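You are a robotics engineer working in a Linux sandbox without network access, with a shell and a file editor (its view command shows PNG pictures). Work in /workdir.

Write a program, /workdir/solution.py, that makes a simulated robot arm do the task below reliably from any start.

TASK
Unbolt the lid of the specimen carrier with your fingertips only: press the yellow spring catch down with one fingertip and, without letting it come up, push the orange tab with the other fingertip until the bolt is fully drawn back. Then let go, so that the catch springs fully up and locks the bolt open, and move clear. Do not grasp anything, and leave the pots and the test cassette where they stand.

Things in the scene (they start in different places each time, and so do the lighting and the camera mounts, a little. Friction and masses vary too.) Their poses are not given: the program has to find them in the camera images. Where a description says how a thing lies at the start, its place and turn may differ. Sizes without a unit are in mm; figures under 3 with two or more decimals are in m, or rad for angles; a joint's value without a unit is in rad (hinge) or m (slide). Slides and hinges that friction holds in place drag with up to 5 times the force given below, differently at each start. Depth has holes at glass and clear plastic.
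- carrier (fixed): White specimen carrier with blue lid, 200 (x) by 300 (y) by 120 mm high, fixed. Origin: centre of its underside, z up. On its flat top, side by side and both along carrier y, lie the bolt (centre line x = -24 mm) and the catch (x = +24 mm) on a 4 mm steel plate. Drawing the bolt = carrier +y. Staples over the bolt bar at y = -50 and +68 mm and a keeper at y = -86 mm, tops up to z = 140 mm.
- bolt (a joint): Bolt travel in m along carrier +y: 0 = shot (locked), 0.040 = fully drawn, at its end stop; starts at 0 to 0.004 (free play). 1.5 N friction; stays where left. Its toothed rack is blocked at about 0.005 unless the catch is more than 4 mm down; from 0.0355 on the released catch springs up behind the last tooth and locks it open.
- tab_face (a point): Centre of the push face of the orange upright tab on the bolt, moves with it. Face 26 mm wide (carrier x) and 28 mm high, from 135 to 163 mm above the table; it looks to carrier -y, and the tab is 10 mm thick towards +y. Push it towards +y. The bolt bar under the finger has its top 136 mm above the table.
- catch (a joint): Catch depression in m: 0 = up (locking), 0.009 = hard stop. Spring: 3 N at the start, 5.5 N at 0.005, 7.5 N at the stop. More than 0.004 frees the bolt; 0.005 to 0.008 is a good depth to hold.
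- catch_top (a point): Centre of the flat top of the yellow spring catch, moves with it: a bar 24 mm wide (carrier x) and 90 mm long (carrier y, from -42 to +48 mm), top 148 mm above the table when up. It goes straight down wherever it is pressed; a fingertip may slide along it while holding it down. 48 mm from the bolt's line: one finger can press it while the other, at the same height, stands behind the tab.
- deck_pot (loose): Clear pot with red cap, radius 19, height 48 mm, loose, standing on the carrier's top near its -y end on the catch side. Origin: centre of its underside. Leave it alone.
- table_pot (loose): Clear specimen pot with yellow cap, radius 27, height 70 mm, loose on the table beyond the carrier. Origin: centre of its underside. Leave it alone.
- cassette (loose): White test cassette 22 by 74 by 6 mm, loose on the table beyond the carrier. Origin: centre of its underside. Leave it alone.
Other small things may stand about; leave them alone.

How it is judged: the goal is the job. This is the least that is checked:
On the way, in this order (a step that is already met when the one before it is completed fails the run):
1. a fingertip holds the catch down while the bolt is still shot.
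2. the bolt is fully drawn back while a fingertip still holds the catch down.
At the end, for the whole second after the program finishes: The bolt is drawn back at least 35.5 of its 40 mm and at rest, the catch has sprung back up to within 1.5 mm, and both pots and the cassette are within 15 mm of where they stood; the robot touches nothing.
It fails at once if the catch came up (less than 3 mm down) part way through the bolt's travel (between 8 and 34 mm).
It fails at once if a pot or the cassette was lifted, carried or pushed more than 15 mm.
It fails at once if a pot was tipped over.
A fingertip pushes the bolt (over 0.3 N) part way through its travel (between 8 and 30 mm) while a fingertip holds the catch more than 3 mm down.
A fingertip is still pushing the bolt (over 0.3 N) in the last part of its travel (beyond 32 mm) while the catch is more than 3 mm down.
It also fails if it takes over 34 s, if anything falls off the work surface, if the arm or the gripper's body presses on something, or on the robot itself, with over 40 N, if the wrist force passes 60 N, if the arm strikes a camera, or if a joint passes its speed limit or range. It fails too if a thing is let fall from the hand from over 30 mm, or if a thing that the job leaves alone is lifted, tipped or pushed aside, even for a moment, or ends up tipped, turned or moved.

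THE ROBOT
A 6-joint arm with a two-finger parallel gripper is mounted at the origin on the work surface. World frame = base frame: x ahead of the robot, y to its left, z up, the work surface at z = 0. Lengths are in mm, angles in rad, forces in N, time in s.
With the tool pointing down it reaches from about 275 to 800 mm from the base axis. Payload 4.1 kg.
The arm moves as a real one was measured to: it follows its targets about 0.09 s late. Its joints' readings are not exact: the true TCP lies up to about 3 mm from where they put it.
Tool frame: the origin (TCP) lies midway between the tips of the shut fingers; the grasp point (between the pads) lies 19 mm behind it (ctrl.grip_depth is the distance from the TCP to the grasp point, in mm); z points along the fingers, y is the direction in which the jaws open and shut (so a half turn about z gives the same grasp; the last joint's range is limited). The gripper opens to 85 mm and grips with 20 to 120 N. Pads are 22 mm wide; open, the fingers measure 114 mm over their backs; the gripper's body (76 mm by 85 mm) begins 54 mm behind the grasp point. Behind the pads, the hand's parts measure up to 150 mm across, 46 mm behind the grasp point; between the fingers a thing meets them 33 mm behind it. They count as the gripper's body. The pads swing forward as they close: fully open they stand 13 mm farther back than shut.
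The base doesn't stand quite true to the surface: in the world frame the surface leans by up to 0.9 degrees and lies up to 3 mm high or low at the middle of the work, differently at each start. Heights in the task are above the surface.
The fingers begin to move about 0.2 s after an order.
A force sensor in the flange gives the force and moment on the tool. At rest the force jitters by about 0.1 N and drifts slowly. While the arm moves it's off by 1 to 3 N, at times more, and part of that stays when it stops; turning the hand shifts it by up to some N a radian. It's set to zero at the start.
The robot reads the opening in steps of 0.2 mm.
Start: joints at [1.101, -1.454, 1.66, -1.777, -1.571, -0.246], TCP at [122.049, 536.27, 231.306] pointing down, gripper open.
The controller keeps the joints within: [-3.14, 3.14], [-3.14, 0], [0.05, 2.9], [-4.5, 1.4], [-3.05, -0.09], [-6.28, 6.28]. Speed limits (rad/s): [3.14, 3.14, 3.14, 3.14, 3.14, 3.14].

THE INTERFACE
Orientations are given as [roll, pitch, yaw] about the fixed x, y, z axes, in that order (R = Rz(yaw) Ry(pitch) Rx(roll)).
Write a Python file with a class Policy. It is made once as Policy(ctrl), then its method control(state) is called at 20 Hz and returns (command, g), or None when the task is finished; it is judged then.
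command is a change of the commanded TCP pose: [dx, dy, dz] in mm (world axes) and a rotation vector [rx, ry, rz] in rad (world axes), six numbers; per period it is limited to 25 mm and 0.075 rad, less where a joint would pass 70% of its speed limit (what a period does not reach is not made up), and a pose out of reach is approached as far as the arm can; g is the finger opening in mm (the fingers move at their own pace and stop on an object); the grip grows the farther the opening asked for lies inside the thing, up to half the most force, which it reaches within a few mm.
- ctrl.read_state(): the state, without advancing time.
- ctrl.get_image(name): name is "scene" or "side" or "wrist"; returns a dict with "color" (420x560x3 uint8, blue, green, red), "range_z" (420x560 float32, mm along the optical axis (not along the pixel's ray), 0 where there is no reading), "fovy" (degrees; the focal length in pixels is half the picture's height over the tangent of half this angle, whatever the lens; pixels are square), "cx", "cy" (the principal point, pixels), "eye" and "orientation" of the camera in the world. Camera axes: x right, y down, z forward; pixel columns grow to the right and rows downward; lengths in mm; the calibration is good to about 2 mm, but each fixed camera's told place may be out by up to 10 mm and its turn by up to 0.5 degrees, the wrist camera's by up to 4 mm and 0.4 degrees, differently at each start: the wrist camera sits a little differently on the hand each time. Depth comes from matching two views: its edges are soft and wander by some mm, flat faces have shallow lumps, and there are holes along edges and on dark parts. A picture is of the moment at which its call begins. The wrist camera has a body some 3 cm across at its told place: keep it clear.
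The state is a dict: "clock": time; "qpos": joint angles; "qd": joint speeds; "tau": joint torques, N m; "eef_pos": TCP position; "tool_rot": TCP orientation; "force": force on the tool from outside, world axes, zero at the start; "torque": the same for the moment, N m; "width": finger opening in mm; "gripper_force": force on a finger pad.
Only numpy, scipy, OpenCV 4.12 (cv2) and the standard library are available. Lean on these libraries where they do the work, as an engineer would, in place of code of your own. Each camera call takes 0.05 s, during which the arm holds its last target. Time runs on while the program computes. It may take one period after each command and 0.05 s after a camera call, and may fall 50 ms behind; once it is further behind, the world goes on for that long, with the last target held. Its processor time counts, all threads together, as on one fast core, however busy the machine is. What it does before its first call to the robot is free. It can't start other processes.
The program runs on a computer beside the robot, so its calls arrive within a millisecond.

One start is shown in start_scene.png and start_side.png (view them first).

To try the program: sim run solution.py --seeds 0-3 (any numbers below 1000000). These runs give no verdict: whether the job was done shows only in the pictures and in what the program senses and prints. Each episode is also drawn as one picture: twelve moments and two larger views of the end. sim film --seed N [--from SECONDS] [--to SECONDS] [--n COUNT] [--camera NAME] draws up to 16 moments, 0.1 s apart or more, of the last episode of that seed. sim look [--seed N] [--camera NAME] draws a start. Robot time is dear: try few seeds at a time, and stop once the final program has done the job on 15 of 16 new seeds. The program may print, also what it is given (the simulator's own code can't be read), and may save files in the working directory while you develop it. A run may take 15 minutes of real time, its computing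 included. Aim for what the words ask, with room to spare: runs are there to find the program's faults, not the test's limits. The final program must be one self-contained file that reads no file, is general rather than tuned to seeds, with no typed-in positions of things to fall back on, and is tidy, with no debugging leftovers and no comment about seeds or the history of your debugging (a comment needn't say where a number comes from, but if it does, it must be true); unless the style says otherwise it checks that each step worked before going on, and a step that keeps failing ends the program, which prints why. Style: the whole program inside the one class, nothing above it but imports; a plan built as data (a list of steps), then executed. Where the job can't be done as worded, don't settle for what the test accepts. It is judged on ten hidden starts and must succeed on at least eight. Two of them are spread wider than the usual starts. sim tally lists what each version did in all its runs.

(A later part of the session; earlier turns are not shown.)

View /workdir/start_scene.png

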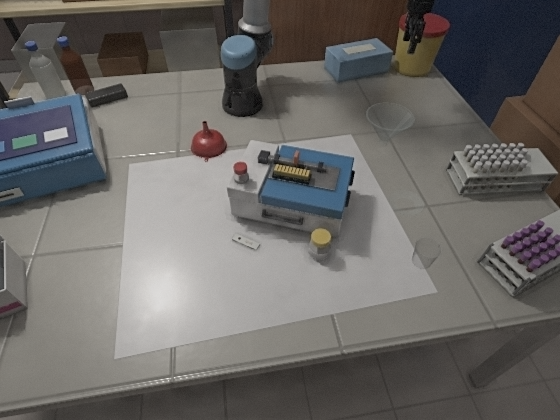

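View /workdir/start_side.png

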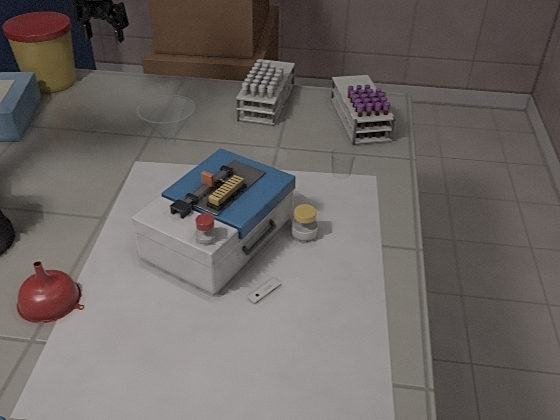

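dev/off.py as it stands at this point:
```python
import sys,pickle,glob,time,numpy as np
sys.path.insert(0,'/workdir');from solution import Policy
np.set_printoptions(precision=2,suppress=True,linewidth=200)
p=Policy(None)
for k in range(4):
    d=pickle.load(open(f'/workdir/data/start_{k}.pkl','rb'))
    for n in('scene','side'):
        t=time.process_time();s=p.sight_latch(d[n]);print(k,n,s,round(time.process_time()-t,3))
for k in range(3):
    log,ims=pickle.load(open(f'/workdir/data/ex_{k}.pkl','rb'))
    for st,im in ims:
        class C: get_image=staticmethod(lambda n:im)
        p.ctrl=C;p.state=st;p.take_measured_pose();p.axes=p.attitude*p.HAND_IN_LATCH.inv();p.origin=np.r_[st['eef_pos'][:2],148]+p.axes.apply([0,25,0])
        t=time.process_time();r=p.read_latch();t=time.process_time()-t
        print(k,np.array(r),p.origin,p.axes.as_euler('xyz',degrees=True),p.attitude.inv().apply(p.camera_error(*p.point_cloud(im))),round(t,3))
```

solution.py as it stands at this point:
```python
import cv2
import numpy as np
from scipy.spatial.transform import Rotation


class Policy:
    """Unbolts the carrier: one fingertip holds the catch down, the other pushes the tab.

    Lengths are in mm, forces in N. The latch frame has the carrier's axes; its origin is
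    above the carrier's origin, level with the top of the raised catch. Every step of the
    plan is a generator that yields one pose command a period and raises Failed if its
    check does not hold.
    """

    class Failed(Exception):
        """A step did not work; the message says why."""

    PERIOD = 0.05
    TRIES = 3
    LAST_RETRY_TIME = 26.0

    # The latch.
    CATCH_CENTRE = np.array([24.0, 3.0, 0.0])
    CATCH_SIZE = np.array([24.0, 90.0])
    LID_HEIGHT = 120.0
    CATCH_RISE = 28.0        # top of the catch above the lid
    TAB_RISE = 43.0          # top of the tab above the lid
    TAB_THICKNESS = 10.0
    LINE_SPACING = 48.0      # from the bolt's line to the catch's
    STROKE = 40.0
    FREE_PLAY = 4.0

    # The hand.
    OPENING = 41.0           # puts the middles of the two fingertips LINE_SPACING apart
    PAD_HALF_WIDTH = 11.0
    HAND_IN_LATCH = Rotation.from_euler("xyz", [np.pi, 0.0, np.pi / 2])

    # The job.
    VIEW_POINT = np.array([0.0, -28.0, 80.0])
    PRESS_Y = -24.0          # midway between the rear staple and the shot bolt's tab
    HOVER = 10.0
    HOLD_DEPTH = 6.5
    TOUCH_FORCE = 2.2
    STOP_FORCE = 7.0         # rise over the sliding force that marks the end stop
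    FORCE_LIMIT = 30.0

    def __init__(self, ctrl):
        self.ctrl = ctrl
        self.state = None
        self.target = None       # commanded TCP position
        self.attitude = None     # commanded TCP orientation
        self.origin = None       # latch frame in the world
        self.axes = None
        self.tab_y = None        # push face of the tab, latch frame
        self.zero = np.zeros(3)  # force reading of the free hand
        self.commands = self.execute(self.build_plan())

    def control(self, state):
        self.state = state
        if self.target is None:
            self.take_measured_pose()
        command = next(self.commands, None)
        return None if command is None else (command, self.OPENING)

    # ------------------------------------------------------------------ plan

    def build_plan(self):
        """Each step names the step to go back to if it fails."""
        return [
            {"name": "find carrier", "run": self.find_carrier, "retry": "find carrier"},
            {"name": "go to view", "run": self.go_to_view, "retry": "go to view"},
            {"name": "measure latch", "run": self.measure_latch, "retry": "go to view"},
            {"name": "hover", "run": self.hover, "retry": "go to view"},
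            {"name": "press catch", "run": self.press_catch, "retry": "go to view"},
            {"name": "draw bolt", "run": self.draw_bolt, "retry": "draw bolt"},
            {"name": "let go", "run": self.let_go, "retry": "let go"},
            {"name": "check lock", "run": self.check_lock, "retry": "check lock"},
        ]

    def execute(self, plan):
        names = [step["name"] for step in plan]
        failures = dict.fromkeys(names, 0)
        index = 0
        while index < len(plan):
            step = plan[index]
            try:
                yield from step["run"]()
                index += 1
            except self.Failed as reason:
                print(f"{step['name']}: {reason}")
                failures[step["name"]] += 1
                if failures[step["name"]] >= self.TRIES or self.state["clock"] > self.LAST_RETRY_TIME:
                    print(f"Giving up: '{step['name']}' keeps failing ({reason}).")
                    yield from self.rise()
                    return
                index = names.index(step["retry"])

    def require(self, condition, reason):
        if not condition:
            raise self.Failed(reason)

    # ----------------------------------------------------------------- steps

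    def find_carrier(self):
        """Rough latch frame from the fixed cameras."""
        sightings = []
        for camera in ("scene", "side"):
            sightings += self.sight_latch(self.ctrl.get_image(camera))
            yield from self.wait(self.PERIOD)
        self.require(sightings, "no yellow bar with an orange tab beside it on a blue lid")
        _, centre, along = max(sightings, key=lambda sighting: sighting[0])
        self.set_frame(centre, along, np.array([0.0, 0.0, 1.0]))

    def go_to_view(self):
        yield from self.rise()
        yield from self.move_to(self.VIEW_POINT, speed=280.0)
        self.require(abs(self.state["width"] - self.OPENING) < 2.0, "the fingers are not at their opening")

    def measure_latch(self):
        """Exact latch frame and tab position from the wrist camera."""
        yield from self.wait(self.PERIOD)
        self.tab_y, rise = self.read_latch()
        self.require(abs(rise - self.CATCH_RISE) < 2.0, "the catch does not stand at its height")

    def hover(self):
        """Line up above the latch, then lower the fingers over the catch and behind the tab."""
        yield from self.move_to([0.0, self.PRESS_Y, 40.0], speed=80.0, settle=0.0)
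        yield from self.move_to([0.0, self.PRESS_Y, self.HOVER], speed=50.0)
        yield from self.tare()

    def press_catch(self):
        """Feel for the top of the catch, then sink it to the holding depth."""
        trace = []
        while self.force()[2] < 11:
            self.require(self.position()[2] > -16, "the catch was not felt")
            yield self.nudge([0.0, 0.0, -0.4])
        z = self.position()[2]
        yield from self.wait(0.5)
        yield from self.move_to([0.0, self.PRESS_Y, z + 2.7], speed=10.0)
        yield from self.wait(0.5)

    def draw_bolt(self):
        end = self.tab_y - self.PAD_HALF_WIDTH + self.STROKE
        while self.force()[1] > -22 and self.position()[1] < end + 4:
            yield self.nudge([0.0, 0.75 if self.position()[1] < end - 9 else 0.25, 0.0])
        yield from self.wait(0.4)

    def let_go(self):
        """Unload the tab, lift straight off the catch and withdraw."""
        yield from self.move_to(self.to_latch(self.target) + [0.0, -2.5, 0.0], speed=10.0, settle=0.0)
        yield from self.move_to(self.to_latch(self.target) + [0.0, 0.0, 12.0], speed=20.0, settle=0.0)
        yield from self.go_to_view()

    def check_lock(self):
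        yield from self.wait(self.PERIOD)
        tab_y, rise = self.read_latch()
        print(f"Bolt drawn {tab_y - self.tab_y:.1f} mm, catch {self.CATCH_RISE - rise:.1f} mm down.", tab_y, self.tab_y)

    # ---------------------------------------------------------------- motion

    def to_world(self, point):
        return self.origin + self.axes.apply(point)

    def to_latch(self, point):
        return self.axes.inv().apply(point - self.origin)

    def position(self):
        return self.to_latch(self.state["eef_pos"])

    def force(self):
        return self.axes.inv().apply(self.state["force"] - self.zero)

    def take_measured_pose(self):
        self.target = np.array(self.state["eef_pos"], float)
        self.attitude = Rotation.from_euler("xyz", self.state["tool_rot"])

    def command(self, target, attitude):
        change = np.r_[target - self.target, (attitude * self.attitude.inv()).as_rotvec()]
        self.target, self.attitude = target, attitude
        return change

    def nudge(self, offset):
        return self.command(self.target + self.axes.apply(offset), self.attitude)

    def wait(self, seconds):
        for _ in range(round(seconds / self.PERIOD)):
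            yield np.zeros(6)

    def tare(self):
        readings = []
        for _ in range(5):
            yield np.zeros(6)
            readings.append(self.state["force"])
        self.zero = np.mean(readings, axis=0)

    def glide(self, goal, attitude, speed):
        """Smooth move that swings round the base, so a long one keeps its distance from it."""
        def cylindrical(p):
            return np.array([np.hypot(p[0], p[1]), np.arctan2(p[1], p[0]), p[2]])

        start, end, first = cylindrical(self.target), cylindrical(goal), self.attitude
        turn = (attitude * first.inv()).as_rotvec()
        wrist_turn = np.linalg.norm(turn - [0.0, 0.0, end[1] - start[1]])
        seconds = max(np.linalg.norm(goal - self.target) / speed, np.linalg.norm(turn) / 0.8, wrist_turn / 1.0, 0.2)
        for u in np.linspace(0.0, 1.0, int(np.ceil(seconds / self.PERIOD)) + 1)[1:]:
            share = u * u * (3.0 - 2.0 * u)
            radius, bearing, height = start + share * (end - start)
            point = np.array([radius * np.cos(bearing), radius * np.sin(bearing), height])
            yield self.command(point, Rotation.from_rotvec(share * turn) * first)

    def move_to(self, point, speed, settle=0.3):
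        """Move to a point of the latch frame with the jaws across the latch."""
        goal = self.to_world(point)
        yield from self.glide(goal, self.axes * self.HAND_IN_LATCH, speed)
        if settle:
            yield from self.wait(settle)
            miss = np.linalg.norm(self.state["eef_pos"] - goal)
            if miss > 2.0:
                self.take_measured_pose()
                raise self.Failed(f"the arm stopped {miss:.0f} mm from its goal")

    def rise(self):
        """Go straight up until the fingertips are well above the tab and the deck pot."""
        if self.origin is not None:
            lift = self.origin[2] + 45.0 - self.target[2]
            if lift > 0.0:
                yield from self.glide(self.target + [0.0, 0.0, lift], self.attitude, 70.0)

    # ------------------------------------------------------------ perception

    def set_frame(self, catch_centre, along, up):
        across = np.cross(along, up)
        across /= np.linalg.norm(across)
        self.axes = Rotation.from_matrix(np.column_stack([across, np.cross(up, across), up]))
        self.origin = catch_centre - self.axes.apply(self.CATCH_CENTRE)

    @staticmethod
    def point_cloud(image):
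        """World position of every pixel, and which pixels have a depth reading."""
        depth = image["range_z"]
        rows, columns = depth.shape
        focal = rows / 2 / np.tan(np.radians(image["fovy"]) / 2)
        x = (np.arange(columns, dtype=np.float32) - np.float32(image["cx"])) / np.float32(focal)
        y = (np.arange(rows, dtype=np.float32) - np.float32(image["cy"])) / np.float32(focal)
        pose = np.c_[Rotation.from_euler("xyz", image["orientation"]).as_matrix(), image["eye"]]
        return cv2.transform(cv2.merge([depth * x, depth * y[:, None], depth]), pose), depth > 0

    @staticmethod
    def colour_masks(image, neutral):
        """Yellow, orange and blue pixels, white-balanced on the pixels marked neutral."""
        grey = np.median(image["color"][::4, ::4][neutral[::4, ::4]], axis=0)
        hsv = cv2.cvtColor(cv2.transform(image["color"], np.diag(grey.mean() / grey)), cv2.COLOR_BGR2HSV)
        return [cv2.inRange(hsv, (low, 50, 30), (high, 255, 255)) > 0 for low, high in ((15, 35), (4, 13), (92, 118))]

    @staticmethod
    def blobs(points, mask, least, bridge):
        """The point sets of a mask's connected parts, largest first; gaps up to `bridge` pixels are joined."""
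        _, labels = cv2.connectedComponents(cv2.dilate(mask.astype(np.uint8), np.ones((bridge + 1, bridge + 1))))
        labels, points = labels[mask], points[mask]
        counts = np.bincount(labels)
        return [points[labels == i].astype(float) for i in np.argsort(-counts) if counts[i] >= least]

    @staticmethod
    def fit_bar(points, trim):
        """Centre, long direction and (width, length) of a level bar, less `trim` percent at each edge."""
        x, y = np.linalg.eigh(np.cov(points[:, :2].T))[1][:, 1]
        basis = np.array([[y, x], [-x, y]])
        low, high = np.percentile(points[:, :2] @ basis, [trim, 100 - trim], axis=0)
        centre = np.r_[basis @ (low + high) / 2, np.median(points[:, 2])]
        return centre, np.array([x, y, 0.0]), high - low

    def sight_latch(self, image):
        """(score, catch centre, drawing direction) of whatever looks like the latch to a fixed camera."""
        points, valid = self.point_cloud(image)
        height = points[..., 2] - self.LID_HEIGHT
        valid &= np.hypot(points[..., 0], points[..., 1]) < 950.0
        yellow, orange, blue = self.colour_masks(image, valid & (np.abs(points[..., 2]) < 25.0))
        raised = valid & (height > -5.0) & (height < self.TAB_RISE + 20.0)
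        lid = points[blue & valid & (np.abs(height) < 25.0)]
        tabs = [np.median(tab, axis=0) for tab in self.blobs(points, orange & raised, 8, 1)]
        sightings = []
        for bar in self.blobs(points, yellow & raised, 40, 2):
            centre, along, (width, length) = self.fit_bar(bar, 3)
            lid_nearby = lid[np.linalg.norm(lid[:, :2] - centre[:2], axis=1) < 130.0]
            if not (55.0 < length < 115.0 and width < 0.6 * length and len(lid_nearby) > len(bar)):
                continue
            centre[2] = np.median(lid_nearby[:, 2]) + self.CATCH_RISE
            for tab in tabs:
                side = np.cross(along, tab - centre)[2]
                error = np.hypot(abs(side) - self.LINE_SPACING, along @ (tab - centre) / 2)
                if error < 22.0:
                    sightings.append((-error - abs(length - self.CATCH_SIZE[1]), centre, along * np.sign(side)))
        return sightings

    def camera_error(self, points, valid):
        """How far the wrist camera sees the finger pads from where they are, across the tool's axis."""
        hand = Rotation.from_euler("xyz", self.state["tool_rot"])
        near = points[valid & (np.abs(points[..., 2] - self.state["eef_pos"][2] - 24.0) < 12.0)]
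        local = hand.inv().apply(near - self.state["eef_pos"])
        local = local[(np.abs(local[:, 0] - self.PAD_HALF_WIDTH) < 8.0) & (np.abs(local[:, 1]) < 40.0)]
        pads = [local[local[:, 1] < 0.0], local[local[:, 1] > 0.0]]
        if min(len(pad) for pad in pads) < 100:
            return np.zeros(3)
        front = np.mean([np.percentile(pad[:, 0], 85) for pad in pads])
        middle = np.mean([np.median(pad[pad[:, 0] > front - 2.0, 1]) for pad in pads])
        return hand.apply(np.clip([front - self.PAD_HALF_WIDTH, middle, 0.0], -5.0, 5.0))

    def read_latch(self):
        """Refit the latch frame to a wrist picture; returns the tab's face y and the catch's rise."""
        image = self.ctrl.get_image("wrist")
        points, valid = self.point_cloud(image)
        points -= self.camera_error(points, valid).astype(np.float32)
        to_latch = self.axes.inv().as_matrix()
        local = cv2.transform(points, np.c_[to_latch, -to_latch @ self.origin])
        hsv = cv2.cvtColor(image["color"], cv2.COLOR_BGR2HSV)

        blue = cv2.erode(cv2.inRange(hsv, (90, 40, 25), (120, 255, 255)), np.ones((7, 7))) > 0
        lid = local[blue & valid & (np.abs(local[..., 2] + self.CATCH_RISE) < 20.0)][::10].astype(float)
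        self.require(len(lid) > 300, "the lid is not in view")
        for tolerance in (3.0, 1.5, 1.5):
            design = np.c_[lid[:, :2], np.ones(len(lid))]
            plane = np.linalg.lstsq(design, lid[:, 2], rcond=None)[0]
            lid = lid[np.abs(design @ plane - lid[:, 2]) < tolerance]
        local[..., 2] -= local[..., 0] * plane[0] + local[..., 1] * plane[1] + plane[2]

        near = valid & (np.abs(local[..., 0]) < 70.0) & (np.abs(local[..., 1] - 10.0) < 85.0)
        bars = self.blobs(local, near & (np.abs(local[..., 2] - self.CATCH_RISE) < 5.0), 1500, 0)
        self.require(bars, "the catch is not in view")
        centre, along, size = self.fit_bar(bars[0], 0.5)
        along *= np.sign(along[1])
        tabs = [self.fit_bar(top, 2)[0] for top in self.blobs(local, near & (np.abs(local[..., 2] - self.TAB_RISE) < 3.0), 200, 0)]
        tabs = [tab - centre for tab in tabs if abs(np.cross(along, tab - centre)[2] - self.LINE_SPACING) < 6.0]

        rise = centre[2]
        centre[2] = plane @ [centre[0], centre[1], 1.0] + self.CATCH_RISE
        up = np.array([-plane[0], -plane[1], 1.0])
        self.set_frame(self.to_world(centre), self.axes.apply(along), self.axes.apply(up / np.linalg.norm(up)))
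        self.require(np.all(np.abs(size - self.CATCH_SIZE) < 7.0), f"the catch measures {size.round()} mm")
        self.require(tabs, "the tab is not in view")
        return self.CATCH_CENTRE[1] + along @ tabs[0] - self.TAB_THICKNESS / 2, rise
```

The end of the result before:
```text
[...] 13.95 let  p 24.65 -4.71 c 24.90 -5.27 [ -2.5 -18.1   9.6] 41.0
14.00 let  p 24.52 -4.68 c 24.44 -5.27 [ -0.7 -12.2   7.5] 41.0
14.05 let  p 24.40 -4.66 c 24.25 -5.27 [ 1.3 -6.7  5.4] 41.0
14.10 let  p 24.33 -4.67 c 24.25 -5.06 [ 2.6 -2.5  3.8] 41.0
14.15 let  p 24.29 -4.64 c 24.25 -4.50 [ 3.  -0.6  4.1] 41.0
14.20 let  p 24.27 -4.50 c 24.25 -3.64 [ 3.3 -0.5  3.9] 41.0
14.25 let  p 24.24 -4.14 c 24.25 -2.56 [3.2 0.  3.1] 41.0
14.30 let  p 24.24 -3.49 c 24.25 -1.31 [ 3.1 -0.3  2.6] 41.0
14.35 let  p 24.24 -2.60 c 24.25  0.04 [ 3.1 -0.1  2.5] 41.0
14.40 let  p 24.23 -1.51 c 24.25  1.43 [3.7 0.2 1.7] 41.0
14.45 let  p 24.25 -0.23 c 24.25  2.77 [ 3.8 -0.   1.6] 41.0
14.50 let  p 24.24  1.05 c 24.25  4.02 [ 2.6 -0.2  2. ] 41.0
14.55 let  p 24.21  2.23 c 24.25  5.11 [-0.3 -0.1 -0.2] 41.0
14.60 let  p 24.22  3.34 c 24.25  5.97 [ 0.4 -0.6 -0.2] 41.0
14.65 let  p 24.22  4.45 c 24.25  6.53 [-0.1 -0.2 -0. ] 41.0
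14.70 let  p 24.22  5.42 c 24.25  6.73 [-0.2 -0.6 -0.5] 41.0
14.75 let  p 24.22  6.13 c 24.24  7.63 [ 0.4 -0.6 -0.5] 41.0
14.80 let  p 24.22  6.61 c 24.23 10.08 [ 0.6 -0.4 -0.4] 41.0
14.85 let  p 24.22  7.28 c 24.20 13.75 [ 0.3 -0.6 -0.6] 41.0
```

```bash
cd /workdir; python3 - <<'E'
s=open('solution.py').read()
def between(a,b,new):
    global s
    i=s.index(a);j=s.index(b,i);s=s[:i]+new+s[j:]
s=s.replace("LAST_RETRY_TIME = 26.0","LAST_RETRY_TIME = 21.0   # s; a later retry would not end within the time allowed")
between("    STROKE = 40.0","    # The hand.","""    TAB_SHOT_Y = -5.0        # push face of the tab at zero travel
    STROKE = 40.0
    LOCKING_TRAVEL = 35.5

""")
between("    PRESS_Y =","    def __init__","""    TAB_GAP = 8.0            # between finger and tab on the way down
    HOVER = 22.0             # just above the top of the tab
    TOUCH_RANGE = 9.0        # how far from where it was seen the catch may be felt
    PRESS_DEPTH = 7.0        # the arm's give takes about half a millimetre of this
    TOUCH_FORCE = 1.7        # step in force that marks the catch's preload
    HOLD_FORCE = (4.2, 11.0)
    STOP_FORCE = 5.0         # rise over the sliding force that marks the end stop
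    JAM_FORCE = 25.0

""")
s=s.replace('''"run": self.check_lock, "retry": "check lock"''','''"run": self.check_lock, "retry": "go to view"''')
between("    def hover(self)","    # ---------------------------------------------------------------- motion",'''    def hover(self):
        """Line up with one finger over the catch and the other behind the tab."""
        yield from self.move_to([0.0, self.tab_y - self.PAD_HALF_WIDTH - self.TAB_GAP, self.HOVER], speed=70.0)
        yield from self.tare()

    def press_catch(self):
        """Feel for the top of the catch, then sink it to the holding depth."""
        top = yield from self.feel_down()
        self.require(top < self.TOUCH_RANGE, "a finger met something above the catch")
        x, y, _ = self.to_latch(self.target)
        yield from self.move_to([x, y, top - self.PRESS_DEPTH], speed=10.0)
        hold = (yield from self.mean_force())[2]
        self.require(self.HOLD_FORCE[0] < hold < self.HOLD_FORCE[1], f"the catch pushes back with {hold:.1f} N")

    def draw_bolt(self):
        """Slide along the catch, pushing the tab until the bolt's end stop is felt."""
        end = self.TAB_SHOT_Y + self.STROKE - self.PAD_HALF_WIDTH
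        drags = []
        while True:
            to_go = end - self.position()[1]
            drags.append(-self.force()[1])
            if to_go < 4.0 and len(drags) > 10 and drags[-1] - np.median(drags[-14:-4]) > self.STOP_FORCE:
                yield from self.wait(0.2)
                return
            if drags[-1] > self.JAM_FORCE or to_go < -5.0:
                yield from self.back_off(sink=0.7)
                raise self.Failed(f"the bolt stuck {to_go:.0f} mm short" if to_go > 0 else "no end stop was felt")
            yield self.nudge([0.0, (12.0 if to_go > 6.0 else 4.0) * self.PERIOD, 0.0])

    def let_go(self):
        """Leave the tab, lift straight off the catch and withdraw."""
        yield from self.back_off(sink=0.0)
        yield from self.move_to(self.to_latch(self.target) + [0.0, 0.0, 12.0], speed=20.0, settle=0.0)
        yield from self.go_to_view()

    def check_lock(self):
        yield from self.wait(self.PERIOD)
        tab_y, rise = self.read_latch()
        travel, depth = tab_y - self.TAB_SHOT_Y, self.CATCH_RISE - rise
        self.require(travel > (self.LOCKING_TRAVEL + self.STROKE) / 2, f"the bolt is drawn only {travel:.1f} mm")
        self.require(depth < 1.5, f"the catch is still {depth:.1f} mm down")
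        print(f"Unbolted: the bolt is drawn {travel:.1f} mm and the catch is up (within {abs(depth):.1f} mm).")

    # ----------------------------------------------------------------- touch

    def mean_force(self):
        readings = []
        for _ in range(4):
            yield np.zeros(6)
            readings.append(self.force())
        return np.mean(readings, axis=0)

    def tare(self):
        self.zero = self.zero + self.axes.apply((yield from self.mean_force()))

    def feel_down(self):
        """Creep down until a step in force stays when the arm stops; returns the height of the step."""
        loads = [0.0] * 10
        while True:
            height, load, free = self.position()[2], self.force()[2], np.median(loads[-10:-2])
            self.require(height > -self.TOUCH_RANGE, "the catch was not felt")
            if load - free > self.TOUCH_FORCE:
                yield from self.wait(0.1)
                if (yield from self.mean_force())[2] - free > self.TOUCH_FORCE:
                    return height
            loads.append(load)
            yield self.nudge([0.0, 0.0, -9.0 * self.PERIOD])

    def back_off(self, sink):
        """Take the finger off the tab, still holding the catch and sinking it `sink` further."""
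        x, _, z = self.to_latch(self.target)
        yield from self.move_to([x, self.position()[1] - 4.0, z - sink], speed=12.0, settle=0.0)
        yield from self.wait(0.15)

''')
between("    def tare(self):\n        readings","    def glide","")
open('solution.py','w').write(s)
E
rm data/run_*; cat solution.py dev/wrap.txt > dev/t.py; sim run dev/t.py --seeds 0,2,5,6
cat > dev/sum.py <<'E'
import pickle,sys,glob,numpy as np,cv2
sys.path.insert(0,'/workdir');from solution import Policy
np.set_printoptions(precision=1,suppress=True,linewidth=200)
fs=sorted(glob.glob('/workdir/data/run_*'));tiles=[]
for fn in fs:
    log,ims=pickle.load(open(fn,'rb'));p=Policy(None)
    sc=[[round(float(s[0])) for s in p.sight_latch(im)] for n,_,im in ims if n!='wrist']
    g=lambda nm,i:np.array([l[i] for l in log if l[1]==nm])
    P,F=g('press catch',2),g('press catch',4);D,DF=g('draw bolt',2),g('draw bolt',4);L,LF=g('let go',2),g('let go',4)
    k=np.nonzero(F[:,2]<1.6)[0][-1]+1;top=P[k,2]
    print(fn[-11:-4],sc,f'noise {np.abs(F[:k-1,2]).max():.1f} top {top:.1f} step {F[k:k+5,2].mean():.1f} hold {F[-1,2]:.1f} depth {top-D[:,2].max():.1f}-{top-D[:,2].min():.1f} slide {-np.median(DF[len(DF)//2:-8,1]):.1f} peak {-DF[:,1].min():.1f} end {D[:,1].max():.1f} lift',LF[(L[:,2]>top+1)&(L[:,2]<top+14)].mean(0),round(log[-1][0],1))
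    t=np.zeros((200,700,3),'u1')+255;T=np.array([l[0] for l in log]);A=np.array([l[4] for l in log])
    for v in range(-20,11,10): cv2.line(t,(0,70-v*5),(700,70-v*5),(200,200,200))
    for i,c in enumerate([(0,0,255),(0,160,0),(255,0,0)]): cv2.polylines(t,[np.c_[(T-3)*45,70-A[:,i]*5].astype('i4')],False,c)
    w=[cv2.resize(im['color'],(267,200),interpolation=cv2.INTER_AREA) for n,_,im in ims if n=='wrist']
    tiles.append(np.hstack([t,w[0],w[-1]]))
cv2.imwrite('/workdir/m.png',np.vstack(tiles[:8]))
E
python3 dev/sum.py
```

View /workdir/m.png

```text
seed 0: ran (17.55 s)
  peaks (forces smoothed over 0.04 s; joint_speed as a share of its limit): {'wrist_N': 20.04, 'joint_speed': 0.3}
  printed:
    Unbolted: the bolt is drawn 40.0 mm and the catch is up (within 0.1 mm).
    /workdir/data/run_1229.34.pkl [460.4 -29.4 152.6] [  0.4   0.5 -28.6]
seed 2: ran (17.5 s)
  peaks (forces smoothed over 0.04 s; joint_speed as a share of its limit): {'wrist_N': 15.42, 'joint_speed': 0.27}
  printed:
    Unbolted: the bolt is drawn 39.4 mm and the catch is up (within 0.2 mm).
    /workdir/data/run_1198.34.pkl [515.3  29.2 149.6] [  0.7  -0.3 -10.4]
seed 5: ran (17.05 s)
  peaks (forces smoothed over 0.04 s; joint_speed as a share of its limit): {'wrist_N': 23.75, 'joint_speed': 0.26}
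  printed:
    Unbolted: the bolt is drawn 39.7 mm and the catch is up (within 0.2 mm).
    /workdir/data/run_1243.43.pkl [519.6 180.4 150.8] [  0.8   0.3 -27.1]
seed 6: ran (18.35 s)
  peaks (forces smoothed over 0.04 s; joint_speed as a share of its limit): {'wrist_N': 18.7, 'joint_speed': 0.3}
  printed:
    Unbolted: the bolt is drawn 40.2 mm and the catch is up (within 0.0 mm).
    /workdir/data/run_1240.46.pkl [ 454.5 -114.9  157.2] [ -0.1   0.6 -19.5]
seed 0 drawn, picture: /workdir/pics/film_13_0.png
seed 2 drawn, picture: /workdir/pics/film_13_2.png
seed 5 drawn, picture: /workdir/pics/film_13_5.png
seed 6 drawn, picture: /workdir/pics/film_13_6.png
4 run
1198.34 [[-18], [-14]] noise 1.1 top -2.9 step 2.2 hold 5.3 depth 6.4-6.7 slide 7.9 peak 15.0 end 24.4 lift [-0.   0.1 -1.3] 16.1
1229.34 [[-20], [-5]] noise 0.6 top -2.9 step 2.4 hold 6.0 depth 6.5-6.7 slide 10.6 peak 18.0 end 24.2 lift [ 0.4 -0.2 -0.8] 16.2
1240.46 [[-24], [-11]] noise 0.7 top -5.6 step 3.1 hold 6.1 depth 6.3-6.7 slide 10.9 peak 18.3 end 24.2 lift [-0.3  0.5 -0.8] 17.0
1243.43 [[-19], [-12]] noise 1.3 top -2.0 step 3.3 hold 6.0 depth 6.6-6.7 slide 11.4 peak 20.6 end 24.1 lift [-0.   0.4 -0.3] 15.7
```

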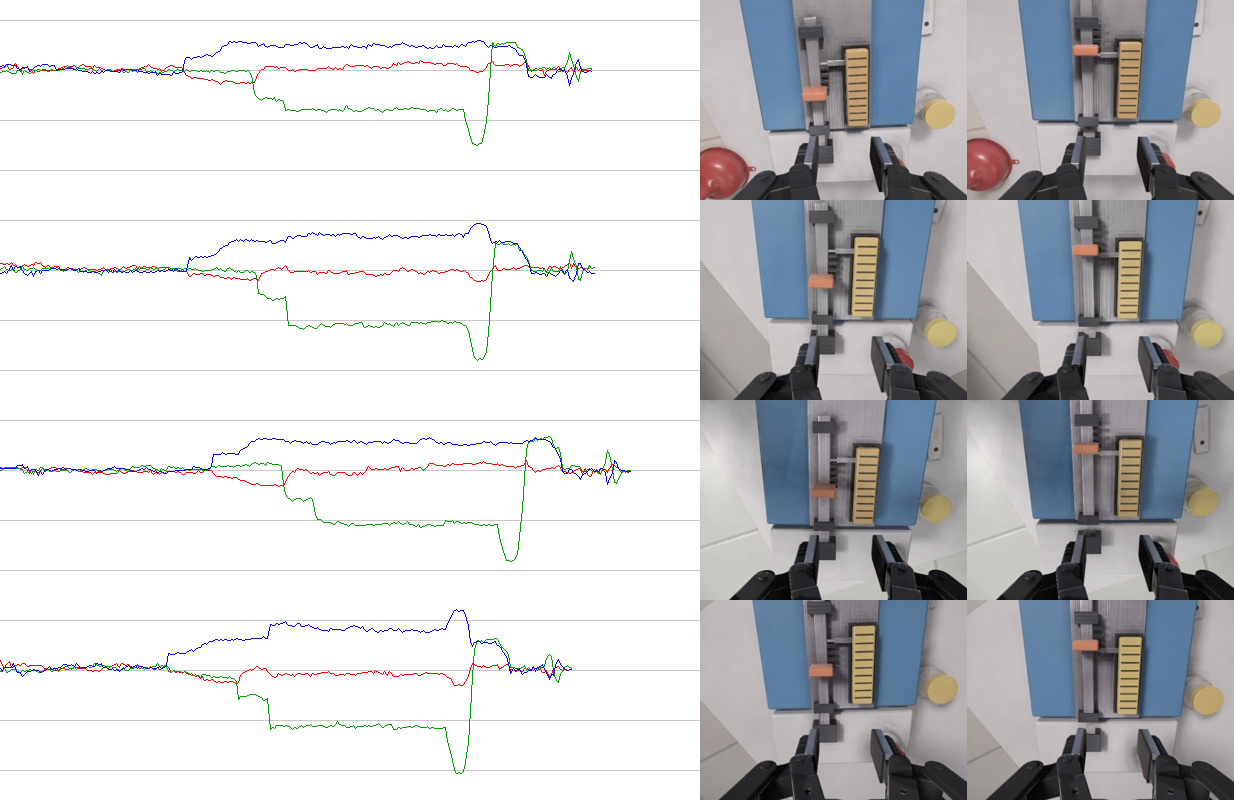

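```bash
cd /workdir; python3 - <<'E'
s=open('solution.py').read()
def rep(a,b):
    global s
    assert s.count(a)==1,a
    s=s.replace(a,b)
rep("    TOUCH_RANGE = 9.0        # how far from where it was seen the catch may be felt\n","    TOUCH_BAND = (-12.0, 7.0)  # TCP heights at which the catch may be felt\n    CREEP_SPEED = 9.0\n")
rep("top < self.TOUCH_RANGE","top < self.TOUCH_BAND[1]")
rep("height > -self.TOUCH_RANGE","height > self.TOUCH_BAND[0]")
rep("""        x, y, _ = self.to_latch(self.target)
        yield from self.move_to([x, y, top - self.PRESS_DEPTH], speed=10.0)
""","""        to_go = self.to_latch(self.target)[2] - (top - self.PRESS_DEPTH)
        periods = int(np.ceil(to_go / (self.CREEP_SPEED * self.PERIOD)))
        for _ in range(periods):
            self.require(self.force()[2] < self.HOLD_FORCE[1], "a finger met something hard")
            yield self.nudge([0.0, 0.0, -to_go / periods])
        yield from self.wait(0.2)
""")
rep("loads = [0.0] * 10","loads = [0.0] * 30")
rep("np.median(loads[-10:-2])","np.median(loads[-30:])")
rep("-9.0 * self.PERIOD","-self.CREEP_SPEED * self.PERIOD")
open('solution.py','w').write(s)
E
cat > dev/stress.py <<'E'
import pickle,sys,glob,numpy as np,cv2
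sys.path.insert(0,'/workdir');from solution import Policy
np.set_printoptions(precision=1,suppress=True,linewidth=200)
L={'same':(1,1,1,0),'dark':(.55,.55,.55,0),'bright':(1.45,1.45,1.45,0),'warm':(.85,1,1.12,0),'cool':(1.15,1,.88,0),'green':(.95,1.07,.95,0),'pink':(1.03,.94,1.05,0),'haze':(.8,.8,.8,45)}
def alt(im,g): return dict(im,color=np.clip(im['color']*np.array(g[:3])+g[3],0,255).astype('u1'))
for fn in sorted(glob.glob('/workdir/data/run_*')):
    log,ims=pickle.load(open(fn,'rb'));out=[]
    _,st,w=[i for i in ims if i[0]=='wrist'][0]
    def fine(im):
        p=Policy(None)
        class C: get_image=staticmethod(lambda n:im)
        p.ctrl=C;p.state=st;p.take_measured_pose();p.axes=p.attitude*p.HAND_IN_LATCH.inv();p.origin=st['eef_pos']-p.axes.apply(p.VIEW_POINT)
        p.read_latch();return p
    ref=fine(w);c0=ref.to_world(ref.CATCH_CENTRE);a0=ref.axes.apply([0,1,0])
    for nm,g in L.items():
        r=[]
        for n,_,im in ims[:2]:
            s=ref.sight_latch(alt(im,g))
            if s: s=max(s,key=lambda x:x[0]);r.append(f'{np.linalg.norm(s[1]-c0):.0f}/{np.degrees(np.arccos(s[2]@a0)):.0f}')
            else: r.append('--')
        try: r.append(f'{np.linalg.norm(fine(alt(w,g)).origin-ref.origin):.1f}')
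        except Policy.Failed as e: r.append('FAIL '+str(e))
        out.append(nm+' '+' '.join(r))
    print(fn[-11:-4],' | '.join(out))
E
python3 dev/stress.py
```

```text
1198.34 same 18/1 11/3 0.0 | dark 14/2 11/2 0.0 | bright 18/1 11/3 0.0 | warm 17/2 11/3 0.0 | cool 18/2 11/3 0.2 | green 17/2 11/3 0.0 | pink 17/1 11/3 0.0 | haze -- 11/4 0.0
1229.34 same 13/9 6/1 0.0 | dark 9/6 7/2 0.0 | bright 12/9 6/1 0.0 | warm 13/9 6/1 0.0 | cool 13/9 6/1 0.2 | green 13/9 6/1 0.0 | pink 13/9 6/1 0.0 | haze -- 11/1 0.0
1240.46 same 9/4 9/1 0.0 | dark 6/2 10/1 0.0 | bright -- 9/1 0.0 | warm 9/4 9/1 0.0 | cool 10/4 9/1 0.4 | green -- 9/1 0.0 | pink -- 10/2 0.0 | haze -- 7/1 0.0
1243.43 same 9/1 13/2 0.0 | dark 6/2 12/2 0.0 | bright 8/1 13/1 0.0 | warm 8/1 15/3 0.0 | cool 9/1 13/2 0.7 | green 8/1 13/2 0.0 | pink 8/1 13/2 0.0 | haze -- 17/5 0.0
```

```bash
cd /workdir; cat > dev/c.py <<'E'
import pickle,sys,glob,numpy as np,cv2
sys.path.insert(0,'/workdir');from solution import Policy as p
np.set_printoptions(precision=1,suppress=True,linewidth=200)
ims=[(n,im) for f in sorted(glob.glob('/workdir/data/run_*')) for n,_,im in pickle.load(open(f,'rb'))[1][:2]]
for k in range(4):
    d=pickle.load(open(f'/workdir/data/start_{k}.pkl','rb'));ims+=[(n,d[n]) for n in('scene','side')]
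T=[]
for n,im in ims:
    P,v=p.point_cloud(im);h=P[...,2]-120;v&=np.hypot(P[...,0],P[...,1])<950
    y,o,b=p.colour_masks(im,v&(abs(P[...,2])<25));r=v&(h>-5)&(h<63)&(P[...,0]>250)&(abs(P[...,1])<400)
    bar=p.blobs(P,y&r,40,2)[0];c,a,sz=p.fit_bar(bar,3)
    tabs=[(len(t),round(abs(np.cross(a,np.median(t,0)-c)[2])),round(a@(np.median(t,0)-c))) for t in p.blobs(P,o&r,8,1)]
    lid=P[b&v&(abs(h)<25)];print(n,len(bar),sz,tabs,(np.linalg.norm(lid[:,:2]-c[:2],axis=1)<130).sum())
    vv,uu=np.nonzero(y&r);cu,cv=int(np.median(uu)),int(np.median(vv));m=im['color'].copy();m[y&r]=(0,255,255);m[o&r]=(0,100,255);m[b&v&(abs(h)<25)]=(255,0,0)
    T.append(cv2.resize(m[cv-45:cv+45,cu-55:cu+55],None,fx=3,fy=3,interpolation=0))
cv2.imwrite('/workdir/m.png',np.vstack([np.hstack(T[i:i+4]) for i in range(0,16,4)]))
E
python3 dev/c.py
```

View /workdir/m.png

```text
scene 453 [43.8 90.5] [(32, 30, 0)] 2629
side 460 [28.1 77.7] [(147, 46, -1)] 2866
scene 354 [47.3 97.4] [(36, 35, -3)] 2162
side 338 [22.6 89.8] [(99, 43, -1)] 3066
scene 245 [33.5 87.6] [(13, 26, 1)] 2028
side 749 [35.7 92.3] [(157, 39, -4), (10, 25, 14)] 5090
scene 375 [46.5 91.1] [(15, 31, 3)] 2413
side 288 [28.7 82. ] [(79, 44, 1)] 2426
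scene 237 [22.6 85.1] [(79, 46, -1)] 1802
side 393 [32.2 81.1] [(155, 45, 1)] 2414
scene 453 [43.8 90.5] [(32, 30, 0)] 2629
side 456 [26.7 83.3] [(145, 45, -1)] 2944
scene 570 [42.4 89.3] [(65, 33, -3)] 3021
side 649 [27.3 92.5] [(201, 44, -2)] 4247
scene 312 [28.1 80. ] [(25, 37, 1)] 3592
side 532 [41.2 94.9] [(96, 38, 1)] 3961
```

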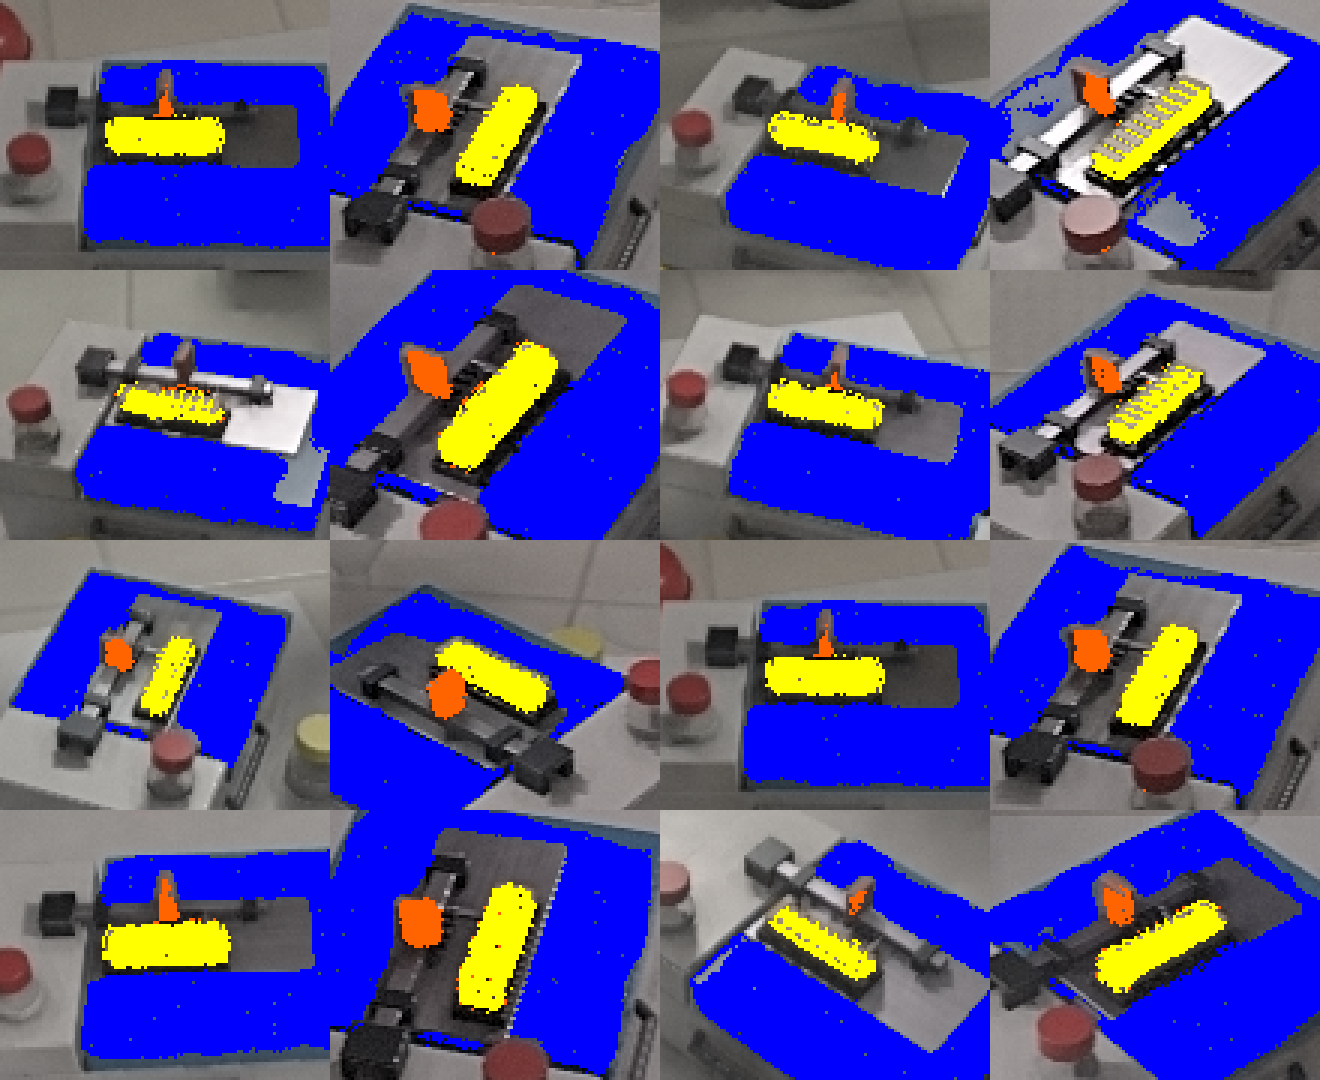

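```bash
cd /workdir; python3 - <<'E'
s=open('solution.py').read()
def rep(a,b):
    global s
    assert s.count(a)==1,a
    s=s.replace(a,b)
def between(a,b,new):
    global s
    i=s.index(a);j=s.index(b,i);s=s[:i]+new+s[j:]
rep("no yellow bar with an orange tab beside it on a blue lid","no yellow bar on a blue lid is in view")
rep("Yellow, orange and blue pixels","Yellow and blue pixels")
rep("(low, 50, 30), (high, 255, 255)) > 0 for low, high in ((15, 35), (4, 13), (92, 118))]","(low, 45, 30), (high, 255, 255)) > 0 for low, high in ((14, 35), (92, 118))]")
rep("    LID_HEIGHT = 120.0\n","    LID_HEIGHT = 120.0\n    LID_OFFSET = np.array([-24.0, 42.0])  # middle of the blue lid from the middle of the catch\n")
between("        yellow, orange, blue =","    def camera_error",'''        yellow, blue = self.colour_masks(image, valid & (np.abs(points[..., 2]) < 25.0))
        blue_points = points[blue & valid & (np.abs(height) < 25.0)]
        sightings = []
        for bar in self.blobs(points, yellow & valid & (np.abs(height - self.CATCH_RISE) < 33.0), 40, 2):
            centre, along, (width, length) = self.fit_bar(bar, 3)
            lid = blue_points[np.linalg.norm(blue_points[:, :2] - centre[:2], axis=1) < 200.0]
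            if not (55.0 < length < 120.0 and width < 0.7 * length and len(lid) > 2 * len(bar)):
                continue
            basis = np.array([[along[1], along[0]], [-along[0], along[1]]])
            offset = np.percentile((lid[:, :2] - centre[:2]) @ basis, [2, 98], axis=0).mean(axis=0)
            sign = np.sign(offset @ self.LID_OFFSET)
            error = np.linalg.norm(sign * offset - self.LID_OFFSET)
            if error < 40.0:
                centre[2] = np.median(lid[:, 2]) + self.CATCH_RISE
                sightings.append((-error - abs(length - self.CATCH_SIZE[1]), centre, sign * along))
        return sightings

''')
rep("""        lid = local[blue & valid & (np.abs(local[..., 2] + self.CATCH_RISE) < 20.0)][::10].astype(float)
        self.require(len(lid) > 300,""","""        beside_plate = (np.abs(local[..., 0]) > 55.0) & (np.abs(local[..., 2] + self.CATCH_RISE) < 20.0)
        lid = local[blue & valid & beside_plate][::10].astype(float)
        self.require(len(lid) > 300,""")
rep("(90, 40, 25)","(90, 30, 25)")
rep("""        tabs = [self.fit_bar(top, 2)[0] for top in self.blobs(local, near & (np.abs(local[..., 2] - self.TAB_RISE) < 3.0), 200, 0)]
        tabs = [tab - centre for tab in tabs if abs(np.cross(along, tab - centre)[2] - self.LINE_SPACING) < 6.0]
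""","""        tops = self.blobs(local, near & (np.abs(local[..., 2] - self.TAB_RISE) < 3.0), 200, 0)
        offsets = [self.fit_bar(top, 2)[0] - centre for top in tops]
        tabs = [offset for offset in offsets if abs(np.cross(along, offset)[2] - self.LINE_SPACING) < 6.0]
""")
open('solution.py','w').write(s)
E
python3 dev/stress.py; python3 dev/off.py; python3 dev/sum.py | cut -c1-40
```

```text
1198.34 same 18/2 11/2 0.0 | dark 14/3 12/2 0.0 | bright 18/1 12/2 0.0 | warm 18/2 12/2 0.0 | cool 18/1 11/2 0.0 | green 18/2 12/2 0.0 | pink 17/1 11/2 0.0 | haze 13/1 11/3 0.0
1229.34 same 13/9 6/1 0.0 | dark 10/7 7/2 0.0 | bright 13/9 6/1 0.0 | warm 13/9 6/1 0.0 | cool 13/9 6/1 0.0 | green 13/9 6/1 0.0 | pink 13/9 6/1 0.0 | haze 8/5 8/1 0.0
1240.46 same 9/4 10/1 0.0 | dark 8/3 10/1 0.0 | bright 13/6 10/2 0.0 | warm 10/4 10/2 0.1 | cool 10/4 10/2 0.0 | green 10/5 10/2 0.0 | pink 9/4 10/2 0.0 | haze 9/1 7/1 0.0
1243.43 same 9/1 13/2 0.0 | dark 6/2 13/2 0.1 | bright 9/2 13/1 0.0 | warm 8/1 13/3 0.0 | cool 8/1 13/2 0.0 | green 8/1 13/3 0.0 | pink 8/1 13/2 0.0 | haze 6/3 13/4 0.0
0 scene [(np.float64(-6.364166459835481), array([505.1 , 138.55, 146.76]), array([-0.86,  0.51,  0.  ]))] 0.047
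0 side [(np.float64(-11.350551900754507), array([501.4 , 134.98, 144.69]), array([-0.85,  0.52,  0.  ]))] 0.03
1 scene [(np.float64(-14.294894298429885), array([522.98,  34.67, 145.92]), array([0.2 , 0.98, 0.  ]))] 0.03
1 side [(np.float64(-8.418919723737162), array([545.29,  36.4 , 142.96]), array([0.17, 0.99, 0.  ]))] 0.031
2 scene [(np.float64(-10.500421223942695), array([ 617.54, -112.57,  140.34]), array([0.15, 0.99, 0.  ]))] 0.018
2 side [(np.float64(-13.43973952162938), array([ 630.32, -104.95,  137.96]), array([0.07, 1.  , 0.  ]))] 0.008
3 scene [(np.float64(-17.090136247164658), array([710.23,  40.55, 156.89]), array([ 0.72,  0.7 , -0.  ]))] 0.011
3 side [(np.float64(-17.167055868588953), array([708.35,  34.41, 149.69]), array([0.65, 0.76, 0.  ]))] 0.009
0 [-1.8  27.96] [ 603.49 -114.34  148.08] [ 0.22 -0.8  -4.3 ] [0.41 0.46 0.  ] 0.014
0 [-1.65 27.93] [ 603.39 -114.37  148.09] [ 0.19 -0.81 -4.11] [0.4  0.53 0.  ] 0.013
0 [-2.04 28.01] [ 603.4  -114.28  148.1 ] [ 0.21 -0.78 -4.39] [0.35 0.51 0.  ] 0.014
1 [-1.38 28.03] [697.85  50.99 148.95] [ -0.38   0.28 -47.18] [0.48 0.43 0.  ] 0.012
1 [-0.97 28.09] [697.41  51.06 148.94] [ -0.42   0.29 -47.14] [0.5  0.48 0.  ] 0.011
1 [-0.42 28.06] [697.62  51.16 149.11] [ -0.45   0.3  -46.3 ] [0.36 0.49 0.  ] 0.012
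2 [-3.68 27.9 ] [490.38 117.94 152.87] [ 0.37  0.38 59.33] [-1.23 -2.25  0.  ] 0.013
2 [-3.35 27.93] [490.38 117.99 152.84] [ 0.42  0.36 59.72] [-1.18 -2.25 -0.  ] 0.012
2 [-2.98 27.89] [490.51 117.93 152.85] [ 0.38  0.38 59.44] [-1.31 -2.15 -0.  ] 0.012
1198.34 [[-14], [-13]] noise 1.1 top -2.
1229.34 [[-20], [-3]] noise 0.6 top -2.9
1240.46 [[-8], [-10]] noise 0.7 top -5.6
1243.43 [[-13], [-14]] noise 1.3 top -2.
```

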